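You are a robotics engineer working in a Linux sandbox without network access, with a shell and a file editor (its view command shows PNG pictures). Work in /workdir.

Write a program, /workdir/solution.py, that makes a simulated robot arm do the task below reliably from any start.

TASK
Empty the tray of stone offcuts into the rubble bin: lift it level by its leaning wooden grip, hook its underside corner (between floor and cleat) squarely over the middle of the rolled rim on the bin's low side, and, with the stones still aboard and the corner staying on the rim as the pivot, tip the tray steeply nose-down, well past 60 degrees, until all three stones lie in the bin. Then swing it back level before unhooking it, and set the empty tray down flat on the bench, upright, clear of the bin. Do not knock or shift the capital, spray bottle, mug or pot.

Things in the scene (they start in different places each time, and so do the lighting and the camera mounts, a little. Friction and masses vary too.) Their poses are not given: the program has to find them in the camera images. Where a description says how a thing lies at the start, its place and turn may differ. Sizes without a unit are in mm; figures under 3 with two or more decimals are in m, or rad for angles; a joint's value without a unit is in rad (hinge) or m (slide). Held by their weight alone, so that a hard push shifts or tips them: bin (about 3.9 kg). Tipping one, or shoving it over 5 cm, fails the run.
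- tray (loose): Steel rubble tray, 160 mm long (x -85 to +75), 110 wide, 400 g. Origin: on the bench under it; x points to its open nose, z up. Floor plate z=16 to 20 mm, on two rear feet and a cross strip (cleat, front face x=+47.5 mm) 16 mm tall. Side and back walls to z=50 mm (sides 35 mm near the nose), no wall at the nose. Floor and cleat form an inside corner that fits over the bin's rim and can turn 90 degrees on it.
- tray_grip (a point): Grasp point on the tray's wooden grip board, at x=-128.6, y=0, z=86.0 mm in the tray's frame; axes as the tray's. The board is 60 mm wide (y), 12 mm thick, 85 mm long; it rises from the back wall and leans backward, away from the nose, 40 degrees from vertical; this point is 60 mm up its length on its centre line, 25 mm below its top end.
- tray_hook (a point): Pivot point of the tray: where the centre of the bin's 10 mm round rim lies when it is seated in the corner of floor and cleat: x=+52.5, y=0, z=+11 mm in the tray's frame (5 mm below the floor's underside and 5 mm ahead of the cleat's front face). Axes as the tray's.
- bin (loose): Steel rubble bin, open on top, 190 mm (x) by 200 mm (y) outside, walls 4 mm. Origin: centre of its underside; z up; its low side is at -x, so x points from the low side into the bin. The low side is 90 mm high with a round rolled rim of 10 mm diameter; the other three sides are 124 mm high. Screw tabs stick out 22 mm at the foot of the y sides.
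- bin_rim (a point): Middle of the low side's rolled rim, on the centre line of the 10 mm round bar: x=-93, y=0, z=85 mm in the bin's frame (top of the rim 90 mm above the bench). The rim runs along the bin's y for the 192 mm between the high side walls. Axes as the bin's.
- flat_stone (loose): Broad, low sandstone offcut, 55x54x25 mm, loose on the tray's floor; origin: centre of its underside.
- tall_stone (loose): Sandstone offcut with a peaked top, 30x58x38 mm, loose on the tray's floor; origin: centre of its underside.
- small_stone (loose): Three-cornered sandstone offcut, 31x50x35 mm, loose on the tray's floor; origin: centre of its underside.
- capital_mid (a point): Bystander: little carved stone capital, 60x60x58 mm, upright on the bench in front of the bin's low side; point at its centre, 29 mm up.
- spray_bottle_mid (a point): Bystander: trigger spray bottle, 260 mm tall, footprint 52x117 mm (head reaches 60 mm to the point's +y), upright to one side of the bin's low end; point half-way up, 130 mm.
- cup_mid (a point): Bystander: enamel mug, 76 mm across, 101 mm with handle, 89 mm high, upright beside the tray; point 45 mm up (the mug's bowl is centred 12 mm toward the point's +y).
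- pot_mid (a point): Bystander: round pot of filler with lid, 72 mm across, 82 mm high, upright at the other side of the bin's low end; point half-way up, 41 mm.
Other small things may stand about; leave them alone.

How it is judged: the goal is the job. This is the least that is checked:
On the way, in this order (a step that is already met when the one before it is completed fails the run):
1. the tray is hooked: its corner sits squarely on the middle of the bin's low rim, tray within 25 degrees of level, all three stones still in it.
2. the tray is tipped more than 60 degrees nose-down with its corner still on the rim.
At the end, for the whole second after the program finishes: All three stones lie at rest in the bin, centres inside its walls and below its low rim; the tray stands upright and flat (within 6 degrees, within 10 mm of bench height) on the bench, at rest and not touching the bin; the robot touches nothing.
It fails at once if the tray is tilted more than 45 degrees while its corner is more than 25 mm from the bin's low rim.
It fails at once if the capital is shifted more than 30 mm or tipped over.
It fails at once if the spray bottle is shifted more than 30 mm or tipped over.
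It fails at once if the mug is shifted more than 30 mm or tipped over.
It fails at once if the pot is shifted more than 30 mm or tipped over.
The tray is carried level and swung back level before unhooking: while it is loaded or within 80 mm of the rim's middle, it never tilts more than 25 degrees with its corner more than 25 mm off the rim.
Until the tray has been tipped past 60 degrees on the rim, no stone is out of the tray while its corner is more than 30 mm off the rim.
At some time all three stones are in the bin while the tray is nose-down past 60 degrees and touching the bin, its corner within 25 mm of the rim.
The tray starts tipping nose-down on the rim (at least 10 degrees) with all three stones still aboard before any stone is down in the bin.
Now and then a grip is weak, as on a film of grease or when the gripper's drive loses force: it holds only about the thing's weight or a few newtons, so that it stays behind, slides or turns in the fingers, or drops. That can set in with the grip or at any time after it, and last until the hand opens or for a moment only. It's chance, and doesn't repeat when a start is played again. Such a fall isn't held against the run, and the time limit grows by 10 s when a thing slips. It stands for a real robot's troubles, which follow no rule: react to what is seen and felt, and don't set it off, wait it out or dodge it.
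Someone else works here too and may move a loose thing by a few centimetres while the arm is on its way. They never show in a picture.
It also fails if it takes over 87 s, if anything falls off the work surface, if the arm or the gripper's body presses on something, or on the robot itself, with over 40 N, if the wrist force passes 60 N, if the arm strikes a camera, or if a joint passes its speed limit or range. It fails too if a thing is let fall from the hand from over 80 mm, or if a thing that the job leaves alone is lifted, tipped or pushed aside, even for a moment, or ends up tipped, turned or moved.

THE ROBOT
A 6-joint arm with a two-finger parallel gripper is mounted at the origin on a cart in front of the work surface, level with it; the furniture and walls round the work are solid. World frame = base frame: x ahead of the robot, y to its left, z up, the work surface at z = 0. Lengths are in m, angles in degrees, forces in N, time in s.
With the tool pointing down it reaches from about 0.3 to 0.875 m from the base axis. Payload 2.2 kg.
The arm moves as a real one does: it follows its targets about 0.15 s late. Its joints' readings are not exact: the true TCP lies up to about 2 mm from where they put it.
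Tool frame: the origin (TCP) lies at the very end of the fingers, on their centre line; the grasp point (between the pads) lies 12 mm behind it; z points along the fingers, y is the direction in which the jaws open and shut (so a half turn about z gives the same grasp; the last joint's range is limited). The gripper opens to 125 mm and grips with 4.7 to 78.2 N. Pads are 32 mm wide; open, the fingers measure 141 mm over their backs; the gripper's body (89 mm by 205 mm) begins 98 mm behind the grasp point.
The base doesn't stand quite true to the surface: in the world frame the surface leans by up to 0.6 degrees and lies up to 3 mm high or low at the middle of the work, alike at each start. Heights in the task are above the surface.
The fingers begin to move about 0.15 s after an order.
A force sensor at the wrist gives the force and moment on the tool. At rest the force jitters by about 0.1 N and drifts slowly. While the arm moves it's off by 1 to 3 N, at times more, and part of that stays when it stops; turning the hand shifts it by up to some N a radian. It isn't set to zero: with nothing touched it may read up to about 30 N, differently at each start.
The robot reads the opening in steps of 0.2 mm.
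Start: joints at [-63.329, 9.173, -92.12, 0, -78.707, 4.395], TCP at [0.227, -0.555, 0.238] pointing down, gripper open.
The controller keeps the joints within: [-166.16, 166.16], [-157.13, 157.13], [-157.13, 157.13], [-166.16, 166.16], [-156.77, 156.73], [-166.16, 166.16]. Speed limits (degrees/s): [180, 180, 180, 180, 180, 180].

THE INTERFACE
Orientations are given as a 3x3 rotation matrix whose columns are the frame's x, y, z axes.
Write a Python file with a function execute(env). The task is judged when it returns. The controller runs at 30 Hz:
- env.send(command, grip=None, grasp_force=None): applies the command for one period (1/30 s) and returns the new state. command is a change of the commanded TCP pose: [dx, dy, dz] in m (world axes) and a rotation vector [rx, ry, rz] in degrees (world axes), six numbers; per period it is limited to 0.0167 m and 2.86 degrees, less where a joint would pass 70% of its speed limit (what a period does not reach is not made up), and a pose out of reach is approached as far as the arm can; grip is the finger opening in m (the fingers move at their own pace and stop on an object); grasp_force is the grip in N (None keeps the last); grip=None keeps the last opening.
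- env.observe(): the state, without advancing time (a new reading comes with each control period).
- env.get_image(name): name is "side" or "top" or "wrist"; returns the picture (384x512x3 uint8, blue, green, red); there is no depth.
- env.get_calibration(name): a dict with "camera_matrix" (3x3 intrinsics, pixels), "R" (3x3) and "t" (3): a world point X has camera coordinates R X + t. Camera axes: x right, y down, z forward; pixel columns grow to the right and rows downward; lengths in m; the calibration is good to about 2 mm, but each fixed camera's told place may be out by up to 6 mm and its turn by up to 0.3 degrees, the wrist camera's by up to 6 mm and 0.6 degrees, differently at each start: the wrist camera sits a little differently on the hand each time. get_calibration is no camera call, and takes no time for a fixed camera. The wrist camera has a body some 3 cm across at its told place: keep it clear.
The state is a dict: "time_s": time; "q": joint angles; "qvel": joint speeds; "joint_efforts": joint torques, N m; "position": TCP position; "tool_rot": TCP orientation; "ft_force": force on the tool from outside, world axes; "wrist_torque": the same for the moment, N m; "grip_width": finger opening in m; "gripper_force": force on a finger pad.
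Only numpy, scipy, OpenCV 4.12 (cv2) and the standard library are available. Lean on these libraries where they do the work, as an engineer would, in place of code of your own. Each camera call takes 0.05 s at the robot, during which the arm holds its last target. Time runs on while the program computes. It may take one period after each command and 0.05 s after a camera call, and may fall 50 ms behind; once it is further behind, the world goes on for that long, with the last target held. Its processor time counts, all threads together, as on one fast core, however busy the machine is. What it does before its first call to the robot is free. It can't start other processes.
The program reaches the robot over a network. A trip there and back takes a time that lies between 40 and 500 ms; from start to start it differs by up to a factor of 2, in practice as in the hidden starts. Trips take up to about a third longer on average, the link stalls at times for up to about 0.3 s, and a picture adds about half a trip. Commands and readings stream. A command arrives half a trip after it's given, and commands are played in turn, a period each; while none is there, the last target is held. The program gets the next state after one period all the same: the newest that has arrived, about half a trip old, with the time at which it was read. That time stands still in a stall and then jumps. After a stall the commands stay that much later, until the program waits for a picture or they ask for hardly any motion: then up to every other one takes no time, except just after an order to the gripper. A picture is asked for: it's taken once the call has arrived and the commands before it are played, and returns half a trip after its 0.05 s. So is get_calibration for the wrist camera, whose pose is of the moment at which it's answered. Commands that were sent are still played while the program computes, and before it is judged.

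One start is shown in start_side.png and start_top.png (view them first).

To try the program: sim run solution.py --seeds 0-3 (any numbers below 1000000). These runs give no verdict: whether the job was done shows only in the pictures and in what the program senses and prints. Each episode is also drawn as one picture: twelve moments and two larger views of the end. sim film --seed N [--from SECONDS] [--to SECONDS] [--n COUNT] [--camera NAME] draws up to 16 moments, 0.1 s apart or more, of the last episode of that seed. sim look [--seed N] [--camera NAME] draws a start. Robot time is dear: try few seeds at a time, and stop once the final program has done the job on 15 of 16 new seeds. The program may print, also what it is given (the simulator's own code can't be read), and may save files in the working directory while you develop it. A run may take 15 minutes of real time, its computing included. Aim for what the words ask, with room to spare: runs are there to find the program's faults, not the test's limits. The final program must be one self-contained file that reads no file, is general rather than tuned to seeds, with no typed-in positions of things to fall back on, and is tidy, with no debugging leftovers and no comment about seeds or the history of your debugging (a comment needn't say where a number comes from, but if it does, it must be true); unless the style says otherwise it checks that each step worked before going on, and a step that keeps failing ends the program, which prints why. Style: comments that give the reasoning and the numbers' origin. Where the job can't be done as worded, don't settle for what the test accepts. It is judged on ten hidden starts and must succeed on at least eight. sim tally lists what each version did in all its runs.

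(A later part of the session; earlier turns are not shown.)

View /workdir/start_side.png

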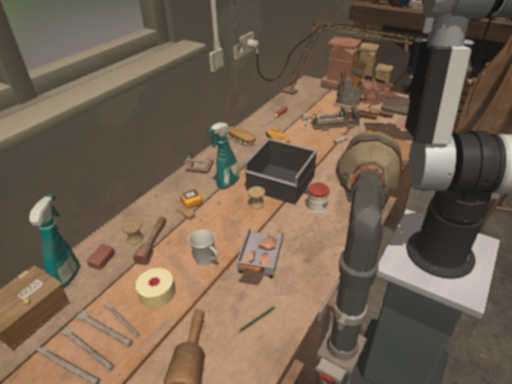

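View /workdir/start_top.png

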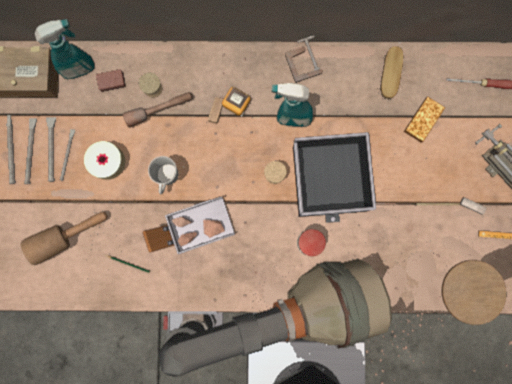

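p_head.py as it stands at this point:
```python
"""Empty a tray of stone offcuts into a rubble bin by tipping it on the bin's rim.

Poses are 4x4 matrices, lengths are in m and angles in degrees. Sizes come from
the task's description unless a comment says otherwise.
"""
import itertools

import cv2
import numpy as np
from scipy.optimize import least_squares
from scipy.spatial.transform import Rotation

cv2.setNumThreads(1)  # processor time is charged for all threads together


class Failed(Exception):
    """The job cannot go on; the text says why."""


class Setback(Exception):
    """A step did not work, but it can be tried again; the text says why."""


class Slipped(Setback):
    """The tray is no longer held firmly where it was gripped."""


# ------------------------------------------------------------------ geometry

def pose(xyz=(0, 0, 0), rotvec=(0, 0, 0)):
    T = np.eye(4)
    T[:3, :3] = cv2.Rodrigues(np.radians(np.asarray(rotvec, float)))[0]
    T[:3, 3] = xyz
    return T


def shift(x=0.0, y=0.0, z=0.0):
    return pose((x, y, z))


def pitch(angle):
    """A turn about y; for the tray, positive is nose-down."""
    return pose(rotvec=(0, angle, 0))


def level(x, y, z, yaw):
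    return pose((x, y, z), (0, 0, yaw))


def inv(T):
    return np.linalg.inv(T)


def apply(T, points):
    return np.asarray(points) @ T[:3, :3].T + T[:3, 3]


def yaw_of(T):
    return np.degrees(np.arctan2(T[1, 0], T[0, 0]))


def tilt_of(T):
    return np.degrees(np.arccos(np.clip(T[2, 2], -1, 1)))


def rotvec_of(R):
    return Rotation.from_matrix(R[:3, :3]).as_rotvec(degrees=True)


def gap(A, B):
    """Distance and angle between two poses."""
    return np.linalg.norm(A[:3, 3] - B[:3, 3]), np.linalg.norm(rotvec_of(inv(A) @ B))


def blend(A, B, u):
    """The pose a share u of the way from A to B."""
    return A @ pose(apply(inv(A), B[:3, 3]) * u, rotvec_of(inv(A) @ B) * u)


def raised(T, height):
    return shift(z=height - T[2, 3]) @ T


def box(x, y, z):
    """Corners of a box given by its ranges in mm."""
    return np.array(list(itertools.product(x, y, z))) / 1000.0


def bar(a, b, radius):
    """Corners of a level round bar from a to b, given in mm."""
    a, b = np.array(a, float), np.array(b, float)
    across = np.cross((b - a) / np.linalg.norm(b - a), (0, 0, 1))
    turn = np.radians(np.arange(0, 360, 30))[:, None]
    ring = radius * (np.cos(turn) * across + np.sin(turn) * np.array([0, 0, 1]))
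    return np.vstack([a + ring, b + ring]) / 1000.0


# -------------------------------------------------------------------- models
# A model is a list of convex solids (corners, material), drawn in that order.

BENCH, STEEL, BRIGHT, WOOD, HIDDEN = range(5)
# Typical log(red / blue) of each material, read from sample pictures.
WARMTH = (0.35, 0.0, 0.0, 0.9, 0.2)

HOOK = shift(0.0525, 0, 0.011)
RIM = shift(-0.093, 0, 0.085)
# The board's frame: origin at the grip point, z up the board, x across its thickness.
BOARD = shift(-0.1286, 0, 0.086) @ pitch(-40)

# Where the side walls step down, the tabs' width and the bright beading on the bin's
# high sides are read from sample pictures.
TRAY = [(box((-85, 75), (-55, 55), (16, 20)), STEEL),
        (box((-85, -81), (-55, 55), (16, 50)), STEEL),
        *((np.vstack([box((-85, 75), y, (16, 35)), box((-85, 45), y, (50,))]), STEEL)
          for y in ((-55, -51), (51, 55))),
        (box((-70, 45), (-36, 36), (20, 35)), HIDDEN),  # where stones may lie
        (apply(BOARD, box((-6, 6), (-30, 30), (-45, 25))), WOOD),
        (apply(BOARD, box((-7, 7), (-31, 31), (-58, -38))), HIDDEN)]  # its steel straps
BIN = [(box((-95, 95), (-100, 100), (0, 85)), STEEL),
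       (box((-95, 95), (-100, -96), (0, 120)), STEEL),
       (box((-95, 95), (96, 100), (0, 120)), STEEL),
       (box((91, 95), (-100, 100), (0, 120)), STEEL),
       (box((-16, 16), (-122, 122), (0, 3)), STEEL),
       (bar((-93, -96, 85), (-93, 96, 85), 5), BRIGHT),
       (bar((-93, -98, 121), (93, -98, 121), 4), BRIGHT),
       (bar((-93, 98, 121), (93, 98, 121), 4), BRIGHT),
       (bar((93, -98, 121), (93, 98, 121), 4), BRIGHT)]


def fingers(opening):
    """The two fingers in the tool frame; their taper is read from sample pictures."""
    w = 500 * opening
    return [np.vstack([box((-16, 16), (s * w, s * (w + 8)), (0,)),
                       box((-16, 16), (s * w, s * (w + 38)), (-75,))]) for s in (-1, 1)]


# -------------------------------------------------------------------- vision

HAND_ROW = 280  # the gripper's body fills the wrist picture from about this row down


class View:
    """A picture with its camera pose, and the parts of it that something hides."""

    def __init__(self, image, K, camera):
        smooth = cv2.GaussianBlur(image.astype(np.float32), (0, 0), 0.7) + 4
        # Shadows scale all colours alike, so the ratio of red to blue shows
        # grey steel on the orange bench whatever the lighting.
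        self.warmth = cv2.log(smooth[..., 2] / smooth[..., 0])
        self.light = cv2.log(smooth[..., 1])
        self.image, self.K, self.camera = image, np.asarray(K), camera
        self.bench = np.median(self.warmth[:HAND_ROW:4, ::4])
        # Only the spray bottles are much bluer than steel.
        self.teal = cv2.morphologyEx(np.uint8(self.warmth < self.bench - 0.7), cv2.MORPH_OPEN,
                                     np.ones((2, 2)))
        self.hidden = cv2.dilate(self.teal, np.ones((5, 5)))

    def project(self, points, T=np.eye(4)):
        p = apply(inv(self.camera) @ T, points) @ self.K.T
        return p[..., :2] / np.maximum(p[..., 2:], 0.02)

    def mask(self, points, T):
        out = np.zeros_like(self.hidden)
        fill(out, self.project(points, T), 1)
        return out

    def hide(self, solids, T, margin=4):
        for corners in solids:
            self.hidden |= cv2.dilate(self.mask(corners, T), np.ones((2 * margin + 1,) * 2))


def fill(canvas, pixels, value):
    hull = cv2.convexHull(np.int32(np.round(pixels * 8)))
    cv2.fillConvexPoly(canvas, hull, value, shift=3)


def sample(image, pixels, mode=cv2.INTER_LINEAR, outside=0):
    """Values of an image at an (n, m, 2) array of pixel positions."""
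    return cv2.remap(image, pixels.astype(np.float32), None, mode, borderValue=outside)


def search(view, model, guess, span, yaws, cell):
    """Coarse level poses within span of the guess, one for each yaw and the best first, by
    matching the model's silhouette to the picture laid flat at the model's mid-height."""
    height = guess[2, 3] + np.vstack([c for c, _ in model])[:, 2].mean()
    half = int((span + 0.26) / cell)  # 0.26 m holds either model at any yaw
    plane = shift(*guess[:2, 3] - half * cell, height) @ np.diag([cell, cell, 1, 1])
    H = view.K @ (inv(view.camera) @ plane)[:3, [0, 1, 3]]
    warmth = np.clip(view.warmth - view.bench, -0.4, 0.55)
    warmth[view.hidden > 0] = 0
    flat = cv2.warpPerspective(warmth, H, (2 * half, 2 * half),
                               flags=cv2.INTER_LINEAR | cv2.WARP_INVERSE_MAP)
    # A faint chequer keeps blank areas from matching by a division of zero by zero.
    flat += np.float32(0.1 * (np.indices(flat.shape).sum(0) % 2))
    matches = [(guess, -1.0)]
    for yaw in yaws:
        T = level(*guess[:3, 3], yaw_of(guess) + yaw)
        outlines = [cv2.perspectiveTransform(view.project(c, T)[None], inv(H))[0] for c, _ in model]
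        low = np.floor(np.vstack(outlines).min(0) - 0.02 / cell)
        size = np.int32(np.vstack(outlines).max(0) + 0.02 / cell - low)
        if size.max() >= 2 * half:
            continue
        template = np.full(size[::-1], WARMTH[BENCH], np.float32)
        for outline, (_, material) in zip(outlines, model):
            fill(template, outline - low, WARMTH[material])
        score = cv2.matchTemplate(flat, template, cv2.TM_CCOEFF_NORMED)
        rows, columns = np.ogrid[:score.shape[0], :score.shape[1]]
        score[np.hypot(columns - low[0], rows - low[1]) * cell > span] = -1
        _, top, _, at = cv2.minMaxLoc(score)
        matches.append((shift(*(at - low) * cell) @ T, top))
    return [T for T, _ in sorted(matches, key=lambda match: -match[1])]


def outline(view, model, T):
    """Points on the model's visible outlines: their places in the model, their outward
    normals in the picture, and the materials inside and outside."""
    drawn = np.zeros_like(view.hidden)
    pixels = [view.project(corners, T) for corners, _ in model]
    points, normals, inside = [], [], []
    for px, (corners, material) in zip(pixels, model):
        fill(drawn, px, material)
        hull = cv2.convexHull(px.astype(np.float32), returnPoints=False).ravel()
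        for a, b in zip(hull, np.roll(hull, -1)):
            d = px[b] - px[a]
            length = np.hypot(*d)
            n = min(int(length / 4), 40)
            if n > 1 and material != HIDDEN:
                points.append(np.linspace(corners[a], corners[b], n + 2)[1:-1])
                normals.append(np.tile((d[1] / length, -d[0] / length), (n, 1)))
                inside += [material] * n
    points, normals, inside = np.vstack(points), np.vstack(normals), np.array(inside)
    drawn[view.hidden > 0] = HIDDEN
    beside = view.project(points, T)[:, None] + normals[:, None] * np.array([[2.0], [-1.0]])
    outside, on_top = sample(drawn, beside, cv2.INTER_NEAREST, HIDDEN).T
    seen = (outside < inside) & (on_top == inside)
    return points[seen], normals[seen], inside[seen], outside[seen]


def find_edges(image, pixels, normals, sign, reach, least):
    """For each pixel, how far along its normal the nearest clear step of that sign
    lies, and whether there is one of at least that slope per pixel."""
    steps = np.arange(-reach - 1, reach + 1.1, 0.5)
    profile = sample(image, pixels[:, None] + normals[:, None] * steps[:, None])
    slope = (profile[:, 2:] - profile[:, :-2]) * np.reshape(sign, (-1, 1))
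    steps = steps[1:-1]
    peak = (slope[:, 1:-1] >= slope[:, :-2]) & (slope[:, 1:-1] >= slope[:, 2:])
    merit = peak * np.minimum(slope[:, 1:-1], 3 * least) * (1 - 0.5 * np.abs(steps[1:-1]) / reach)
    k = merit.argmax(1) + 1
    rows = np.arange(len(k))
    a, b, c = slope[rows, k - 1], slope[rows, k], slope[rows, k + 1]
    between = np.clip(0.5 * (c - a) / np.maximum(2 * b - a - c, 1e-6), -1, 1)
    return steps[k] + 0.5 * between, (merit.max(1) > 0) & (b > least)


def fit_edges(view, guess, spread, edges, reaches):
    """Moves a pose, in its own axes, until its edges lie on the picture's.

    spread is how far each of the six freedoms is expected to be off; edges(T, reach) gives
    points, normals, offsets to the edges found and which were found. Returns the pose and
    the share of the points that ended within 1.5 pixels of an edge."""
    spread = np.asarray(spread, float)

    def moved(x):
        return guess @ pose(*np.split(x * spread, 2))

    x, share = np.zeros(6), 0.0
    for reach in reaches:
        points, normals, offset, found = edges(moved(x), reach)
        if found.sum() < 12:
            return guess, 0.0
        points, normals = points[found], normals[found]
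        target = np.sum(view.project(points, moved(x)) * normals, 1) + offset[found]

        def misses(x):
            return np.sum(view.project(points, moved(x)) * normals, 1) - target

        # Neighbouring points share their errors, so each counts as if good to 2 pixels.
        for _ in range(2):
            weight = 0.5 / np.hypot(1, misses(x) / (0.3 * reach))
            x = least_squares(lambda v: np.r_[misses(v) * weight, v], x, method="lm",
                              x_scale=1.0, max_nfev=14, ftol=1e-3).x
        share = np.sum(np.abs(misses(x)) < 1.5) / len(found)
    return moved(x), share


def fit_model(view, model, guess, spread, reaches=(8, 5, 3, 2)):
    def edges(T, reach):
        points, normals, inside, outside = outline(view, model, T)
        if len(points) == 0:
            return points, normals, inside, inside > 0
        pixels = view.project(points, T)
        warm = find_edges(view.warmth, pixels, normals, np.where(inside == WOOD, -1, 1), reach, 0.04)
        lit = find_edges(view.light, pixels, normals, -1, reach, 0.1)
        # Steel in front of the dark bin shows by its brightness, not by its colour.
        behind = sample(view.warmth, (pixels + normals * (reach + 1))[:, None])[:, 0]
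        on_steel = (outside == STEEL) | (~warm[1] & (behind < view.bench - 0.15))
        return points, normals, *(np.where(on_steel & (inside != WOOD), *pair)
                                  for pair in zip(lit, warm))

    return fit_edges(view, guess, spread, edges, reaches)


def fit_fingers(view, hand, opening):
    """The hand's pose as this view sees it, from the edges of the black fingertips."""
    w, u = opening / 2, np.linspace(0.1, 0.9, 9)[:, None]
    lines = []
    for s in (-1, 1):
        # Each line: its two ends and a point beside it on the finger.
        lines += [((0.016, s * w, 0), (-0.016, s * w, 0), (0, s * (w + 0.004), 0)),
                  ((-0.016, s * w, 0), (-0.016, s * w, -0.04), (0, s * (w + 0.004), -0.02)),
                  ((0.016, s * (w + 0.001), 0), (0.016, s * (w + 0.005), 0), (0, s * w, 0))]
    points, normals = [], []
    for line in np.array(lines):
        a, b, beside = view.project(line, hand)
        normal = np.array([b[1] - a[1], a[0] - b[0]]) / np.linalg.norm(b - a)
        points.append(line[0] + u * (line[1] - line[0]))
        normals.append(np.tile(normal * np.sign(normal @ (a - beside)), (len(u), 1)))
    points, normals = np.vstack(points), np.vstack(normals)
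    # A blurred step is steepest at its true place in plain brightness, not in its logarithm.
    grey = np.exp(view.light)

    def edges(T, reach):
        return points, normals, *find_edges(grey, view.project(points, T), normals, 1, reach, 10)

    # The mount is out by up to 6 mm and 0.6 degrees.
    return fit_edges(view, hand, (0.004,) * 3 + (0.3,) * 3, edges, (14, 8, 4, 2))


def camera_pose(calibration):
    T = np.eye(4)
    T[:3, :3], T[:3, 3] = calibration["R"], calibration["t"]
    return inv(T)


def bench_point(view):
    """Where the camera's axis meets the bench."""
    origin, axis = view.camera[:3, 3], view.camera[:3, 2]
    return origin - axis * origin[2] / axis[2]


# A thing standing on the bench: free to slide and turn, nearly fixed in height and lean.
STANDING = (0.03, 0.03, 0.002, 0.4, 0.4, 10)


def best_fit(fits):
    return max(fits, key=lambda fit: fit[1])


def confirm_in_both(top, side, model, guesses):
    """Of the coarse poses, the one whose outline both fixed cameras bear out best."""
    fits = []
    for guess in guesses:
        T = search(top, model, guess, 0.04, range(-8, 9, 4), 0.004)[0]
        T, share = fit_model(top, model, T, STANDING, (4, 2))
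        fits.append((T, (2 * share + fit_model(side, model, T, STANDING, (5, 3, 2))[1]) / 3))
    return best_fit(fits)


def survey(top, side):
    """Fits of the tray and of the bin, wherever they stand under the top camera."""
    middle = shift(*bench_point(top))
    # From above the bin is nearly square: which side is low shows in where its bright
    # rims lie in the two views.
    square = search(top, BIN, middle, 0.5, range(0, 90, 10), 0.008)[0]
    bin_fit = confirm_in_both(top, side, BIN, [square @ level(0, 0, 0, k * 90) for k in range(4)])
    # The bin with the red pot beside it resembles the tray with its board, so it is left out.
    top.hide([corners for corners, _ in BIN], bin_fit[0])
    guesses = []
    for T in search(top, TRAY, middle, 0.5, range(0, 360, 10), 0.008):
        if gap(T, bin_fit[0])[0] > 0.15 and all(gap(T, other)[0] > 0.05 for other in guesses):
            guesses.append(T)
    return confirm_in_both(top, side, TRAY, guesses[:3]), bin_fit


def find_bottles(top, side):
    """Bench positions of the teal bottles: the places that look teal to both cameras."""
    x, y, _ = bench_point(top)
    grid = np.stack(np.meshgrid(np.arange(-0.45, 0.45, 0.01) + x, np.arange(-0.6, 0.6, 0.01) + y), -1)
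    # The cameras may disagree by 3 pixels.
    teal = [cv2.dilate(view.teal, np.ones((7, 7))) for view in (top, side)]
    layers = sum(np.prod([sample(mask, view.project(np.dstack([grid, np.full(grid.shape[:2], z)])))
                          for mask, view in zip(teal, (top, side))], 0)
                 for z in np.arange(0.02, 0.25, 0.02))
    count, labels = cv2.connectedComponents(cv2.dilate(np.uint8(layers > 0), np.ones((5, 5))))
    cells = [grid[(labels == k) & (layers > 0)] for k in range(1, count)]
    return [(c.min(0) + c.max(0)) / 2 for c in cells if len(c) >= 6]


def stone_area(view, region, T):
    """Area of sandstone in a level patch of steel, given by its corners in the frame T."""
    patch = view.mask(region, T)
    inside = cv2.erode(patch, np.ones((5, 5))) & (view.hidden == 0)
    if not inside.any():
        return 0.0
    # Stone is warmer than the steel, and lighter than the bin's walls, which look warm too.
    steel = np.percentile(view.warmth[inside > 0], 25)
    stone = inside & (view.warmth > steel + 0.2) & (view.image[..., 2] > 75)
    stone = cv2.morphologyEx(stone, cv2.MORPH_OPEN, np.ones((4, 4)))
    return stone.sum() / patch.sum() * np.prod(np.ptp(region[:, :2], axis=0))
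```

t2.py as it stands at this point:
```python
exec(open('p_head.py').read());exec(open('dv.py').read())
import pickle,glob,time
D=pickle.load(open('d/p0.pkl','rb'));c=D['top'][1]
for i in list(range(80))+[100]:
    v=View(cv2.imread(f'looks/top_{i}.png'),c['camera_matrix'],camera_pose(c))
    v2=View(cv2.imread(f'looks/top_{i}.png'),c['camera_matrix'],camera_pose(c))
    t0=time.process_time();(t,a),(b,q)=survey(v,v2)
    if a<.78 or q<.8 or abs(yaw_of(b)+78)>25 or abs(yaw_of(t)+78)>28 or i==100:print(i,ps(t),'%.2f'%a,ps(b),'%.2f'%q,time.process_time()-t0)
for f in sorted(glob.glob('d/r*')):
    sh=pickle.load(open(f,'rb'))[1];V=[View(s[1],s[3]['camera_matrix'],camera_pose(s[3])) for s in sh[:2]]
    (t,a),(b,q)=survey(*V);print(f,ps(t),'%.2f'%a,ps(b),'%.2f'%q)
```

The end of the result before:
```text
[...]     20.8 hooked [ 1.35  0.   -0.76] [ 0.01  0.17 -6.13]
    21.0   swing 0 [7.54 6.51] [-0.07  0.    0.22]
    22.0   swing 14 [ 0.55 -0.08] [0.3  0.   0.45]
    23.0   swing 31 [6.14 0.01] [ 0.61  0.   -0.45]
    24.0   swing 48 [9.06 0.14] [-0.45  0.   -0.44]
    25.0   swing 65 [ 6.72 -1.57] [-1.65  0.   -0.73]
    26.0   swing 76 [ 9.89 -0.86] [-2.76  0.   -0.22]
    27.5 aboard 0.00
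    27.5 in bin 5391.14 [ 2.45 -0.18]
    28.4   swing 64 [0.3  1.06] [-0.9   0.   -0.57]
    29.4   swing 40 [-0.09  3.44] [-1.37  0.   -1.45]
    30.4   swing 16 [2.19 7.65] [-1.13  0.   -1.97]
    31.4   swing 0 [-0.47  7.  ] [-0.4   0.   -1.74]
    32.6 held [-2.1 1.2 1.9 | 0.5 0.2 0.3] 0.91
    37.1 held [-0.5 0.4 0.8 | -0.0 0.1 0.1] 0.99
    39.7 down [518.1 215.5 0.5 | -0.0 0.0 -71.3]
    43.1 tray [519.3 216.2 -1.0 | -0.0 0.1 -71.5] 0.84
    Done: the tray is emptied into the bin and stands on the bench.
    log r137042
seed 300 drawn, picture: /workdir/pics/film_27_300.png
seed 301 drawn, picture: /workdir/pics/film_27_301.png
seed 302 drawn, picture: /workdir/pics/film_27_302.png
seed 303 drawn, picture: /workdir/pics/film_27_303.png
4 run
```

```bash
cd /workdir; python3 pl.py r154107 12 46; sim film --seed 205 --from 33 --to 41 --n 8 --camera side
```

View /workdir/m.png

View /workdir/m2.png

```text
picture: /workdir/pics/part_3_205.png
```

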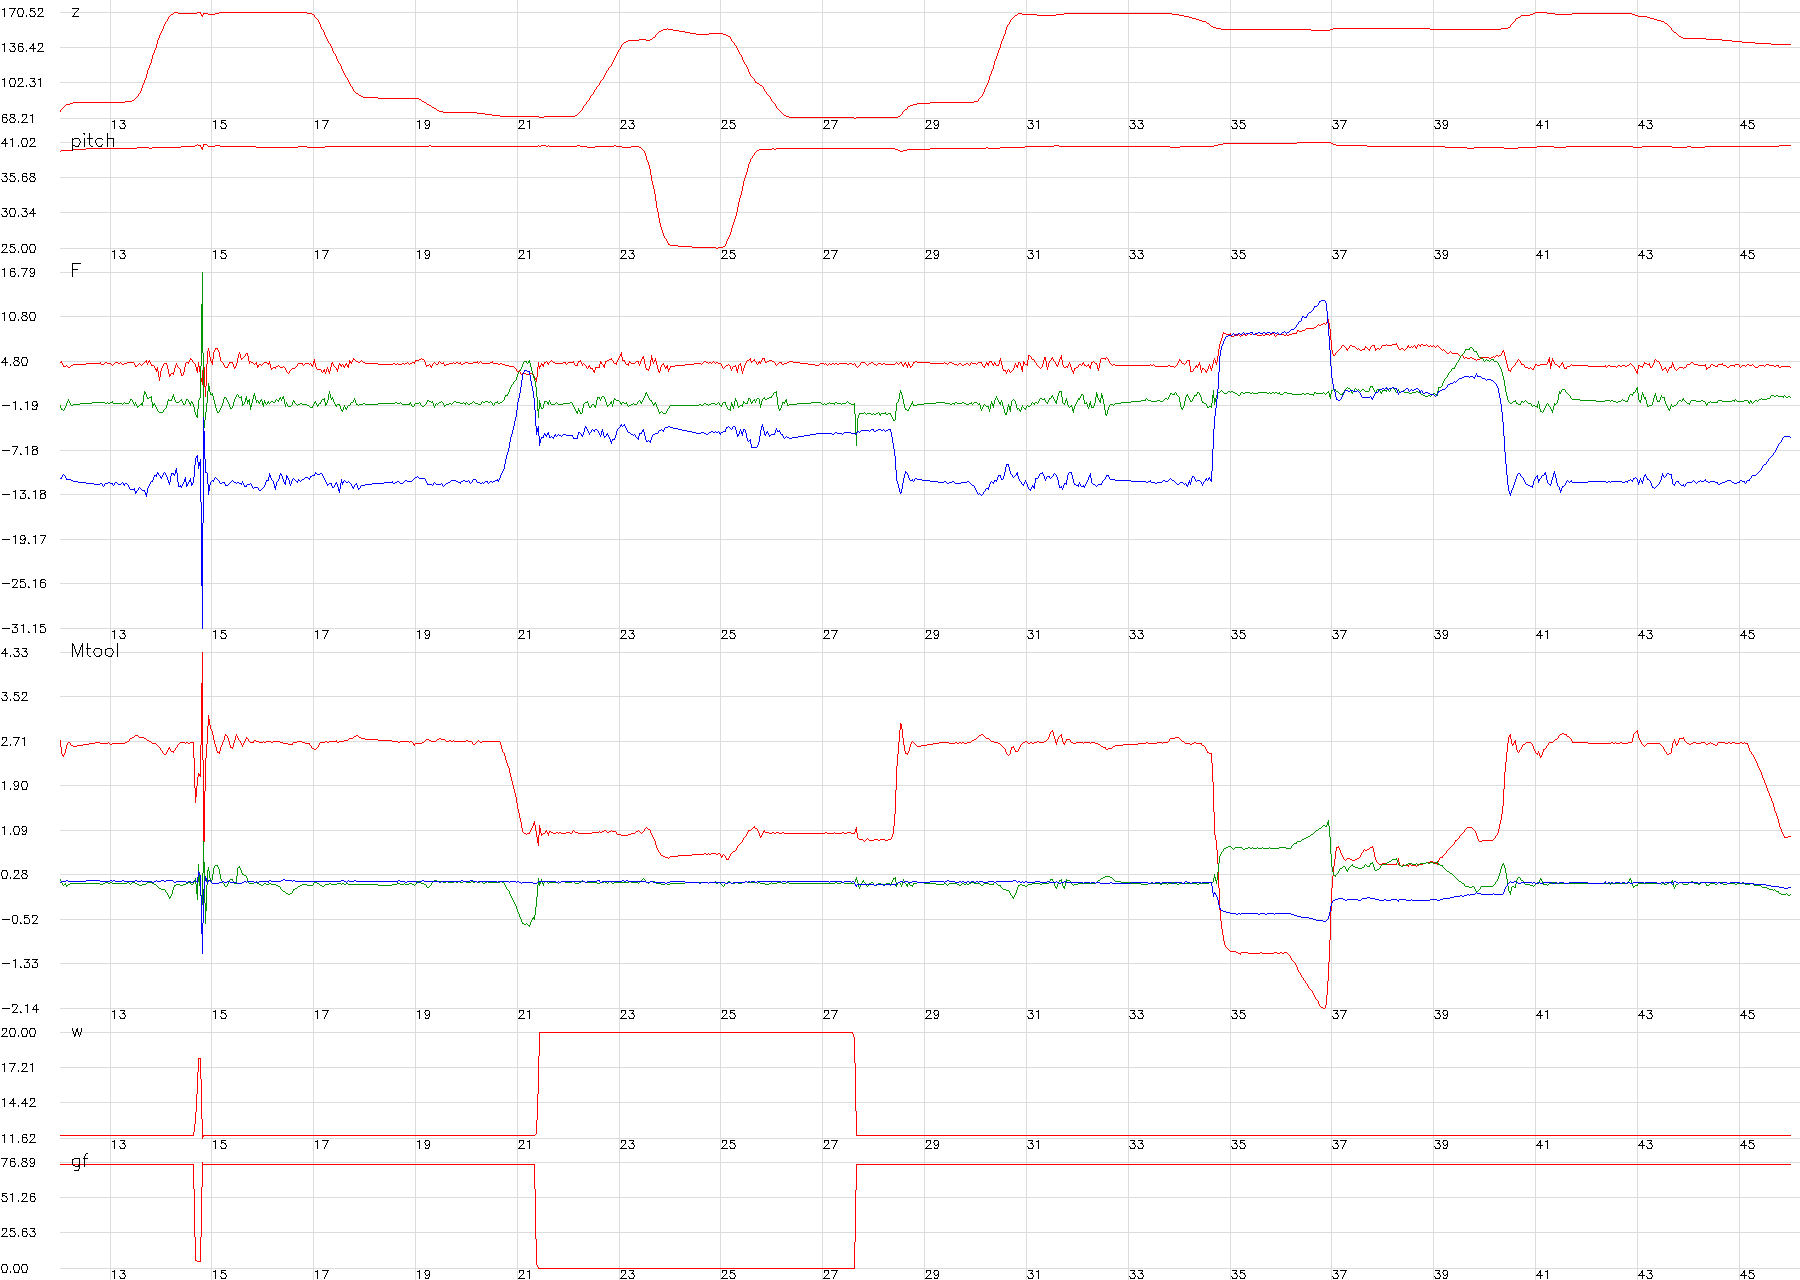

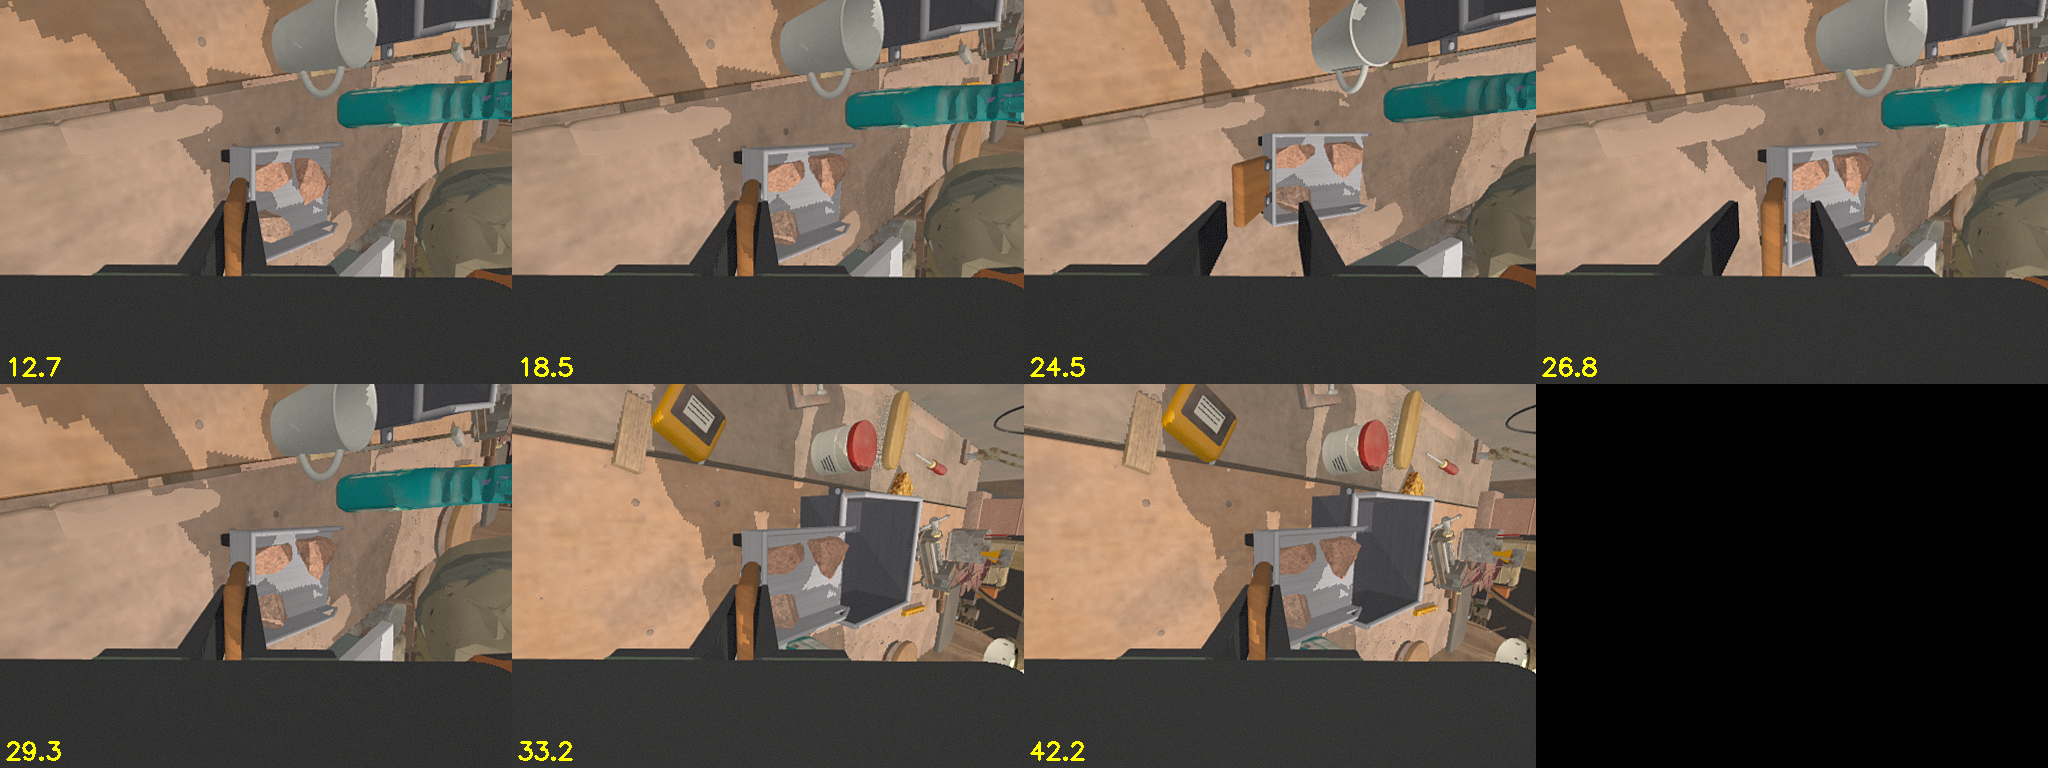

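```bash
cd /workdir; cat > t5.py <<'E'
import sys
src=open('p_head.py').read()
exec(src);exec(open('dv.py').read())
import pickle,glob
np.set_printoptions(precision=1,suppress=True,linewidth=170)
c=pickle.load(open('d/p0.pkl','rb'));K=c['wrist'][1]['camera_matrix']
def hand(s): T=shift(*s['position']);T[:3,:3]=s['tool_rot'];return T
M0=inv(hand(pickle.load(open(sorted(glob.glob('d/q_*'))[0],'rb'))[1][2][3]))@camera_pose(pickle.load(open(sorted(glob.glob('d/q_*'))[0],'rb'))[1][2][2])
PD=np.array([[0,1,0,0],[1,0,0,0],[0,0,-1,0],[0,0,0,1.]])
data=[]
for f in sorted(glob.glob('d/r*')):
    if f[2:9] in('r154883','r112055','r129584','r115439','r117729x','r130527','r138058','r154107','r109108'):continue
    sh=pickle.load(open(f,'rb'))[1]
    v=View(sh[2][1],K,hand(sh[2][2])@M0);H,q=fit_fingers(v,hand(sh[2][2]),sh[2][2]['grip_width']);M=inv(H)@v.camera
    V=[]
    for s in sh[3:]:
        if abs(s[2]['grip_width']-.012)<.001 and s[2]['tool_rot'][2,2]>-.78 and abs(s[2]['position'][2])<.2:
            v=View(s[1],K,M);v.hide(fingers(.012),np.eye(4));v.hidden[280:]=1;V.append(v)
    data.append((f,V))
def ev(model,name,reach=(8,5,3,2)):
    TB=[(apply(inv(BOARD),c),m) for c,m in model];E=[];Q=[];A=[]
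    for f,V in data:
        g=inv(BOARD@shift(z=-.022)@PD)@BOARD
        T0,q=fit_model(V[0],TB,g,(.001,.008,.008,5,1,1),reach);A.append(np.r_[(inv(g)@T0)[:3,3]*1e3,rotvec_of(inv(g)@T0),q*10])
        for v in V[1:]:
            T,q=fit_model(v,TB,T0,(.001,.008,.008,5,1,1),reach);d=inv(T0)@T;E.append(np.r_[d[:3,3]*1e3,rotvec_of(d)]);Q.append(q)
    E=np.array(E);print(name,len(E),'first',np.mean(A,0),np.std(A,0),'\n   later mean',E.mean(0),'sd',E.std(0),'max',abs(E).max(0),'q %.2f %.2f'%(np.mean(Q),min(Q)))
ev(TRAY,'base')
bars=[(bar((-83,y,49),(45,y,49),2.2),BRIGHT) for y in(-53,53)]+[(bar((-83,-53,49),(-83,53,49),2.2),BRIGHT)]
ev(TRAY[:4]+bars+TRAY[4:],'bars')
exec(src.replace("(outside == STEEL) | (~warm[1] & (behind < view.bench - 0.15))","(outside == STEEL)"))
ev(TRAY,'nofallback');ev(TRAY[:4]+bars+TRAY[4:],'bars nofallback')
exec(src.replace("(~warm[1] & (behind < view.bench - 0.15))","(~warm[1] & (behind < view.bench - 0.15) & (normals[:,0]>.8))"))
ev(TRAY,'nose');ev(TRAY[:4]+bars+TRAY[4:],'bars nose')
E
OMP_NUM_THREADS=1 OPENBLAS_NUM_THREADS=1 python3 t5.py
cat > t6.py <<'E'
exec(open('p_head.py').read());exec(open('dv.py').read())
import pickle,glob
D=pickle.load(open('d/p0.pkl','rb'));c=D['top'][1]
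I=[(i,cv2.imread(f'looks/top_{i}.png'),c) for i in range(80)]
s=pickle.load(open('d/r154107.pkl','rb'))[1][0];I.append((205,s[1],s[3]))
out=[]
for i,im,c in I:
    v=View(im,c['camera_matrix'],camera_pose(c));v2=View(im,c['camera_matrix'],camera_pose(c))
    (t,a),(b,q)=survey(v,v2)
    if yaw_of(b)>0:b=b@level(0,0,0,180)
    v.hide([c for c,_ in TRAY],t,2)
    m=v.mask(box((-105,-45),(-72,72),(0,15)),b@RIM@inv(HOOK))
    g=cv2.morphologyEx(m&(v.hidden==0)&(v.warmth<v.bench-.08),cv2.MORPH_OPEN,np.ones((2,2)))
    o=im.copy();cv2.drawContours(o,cv2.findContours(m,0,1)[0],-1,(0,255,0));o[g>0]=(255,0,255)
    x,y=np.int32(np.argwhere(m).mean(0)[::-1]);o=o[y-60:y+60,x-70:x+70].copy();cv2.putText(o,'%d:%d'%(i,g.sum()),(2,12),0,.45,(0,0,0));out.append(o)
cv2.imwrite('m.png',cv2.resize(np.vstack([np.hstack(out[i:i+9]) for i in range(0,81,9)]),None,fx=1.4,fy=1.4))
E
OMP_NUM_THREADS=1 OPENBLAS_NUM_THREADS=1 python3 t6.py; python3 -c "
import pickle,numpy as np
L=pickle.load(open('d/r154107.pkl','rb'))[0];s=max(L,key=lambda l:abs(l[2]['qvel']).max())[2];print(s['time_s'],s['qvel'])"
```

View /workdir/m.png

```text
base 34 first [ 0.1 -0.4  1.8 -0.   0.3  0.1  9. ] [0.1 0.9 1.5 0.4 0.2 0.1 1.8] 
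   later mean [ 0.1  0.6  1.4 -0.3 -0.1  0. ] sd [0.2 2.3 1.7 1.5 0.2 0.2] max [ 0.6 10.   4.5  6.4  0.8  0.5] q 0.89 0.35
bars 34 first [ 0.3  0.6  2.5 -0.5  0.3  0.3  8.1] [0.1 0.9 1.8 0.4 0.2 0.1 1.8] 
   later mean [ 0.3  0.4  1.1 -0.1 -0.1  0.1] sd [0.2 2.2 1.9 1.3 0.3 0.1] max [ 0.6 10.5  4.4  6.6  0.8  0.5] q 0.81 0.32
nofallback 34 first [ 0.2 -0.4  1.8  0.   0.3  0.   8.8] [0.1 0.9 1.5 0.4 0.2 0.1 1.8] 
   later mean [ 0.2 -0.6  1.1  0.4 -0.1 -0. ] sd [0.2 2.  1.4 1.1 0.2 0.1] max [ 0.7 10.1  3.8  6.5  0.6  0.4] q 0.54 0.19
bars nofallback 34 first [ 0.3  0.6  2.5 -0.5  0.3  0.3  8. ] [0.1 0.9 1.8 0.4 0.2 0.1 1.8] 
   later mean [ 0.3  0.1  1.2  0.  -0.1  0.3] sd [0.2 2.2 1.4 1.2 0.2 0.1] max [ 0.9 11.2  3.2  6.8  0.6  0.6] q 0.59 0.14
nose 34 first [ 0.2 -0.4  1.8  0.   0.3  0.   8.8] [0.1 0.9 1.5 0.4 0.2 0.1 1.8] 
   later mean [ 0.2 -0.3  1.3  0.3 -0.1  0. ] sd [0.2 1.9 1.4 1.1 0.2 0.2] max [0.8 9.8 4.7 6.4 0.6 0.5] q 0.66 0.32
bars nose 34 first [ 0.3  0.6  2.5 -0.5  0.3  0.3  8. ] [0.1 0.9 1.8 0.4 0.2 0.1 1.8] 
   later mean [ 0.3  0.   1.1  0.1 -0.   0.2] sd [0.2 2.  1.5 1.1 0.2 0.1] max [ 0.9 10.3  4.4  6.4  0.6  0.5] q 0.67 0.32
23.7083 [ -6.70945082 -47.10183996 -43.2443144   12.52447531  36.66976532
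  -3.96744786]
```

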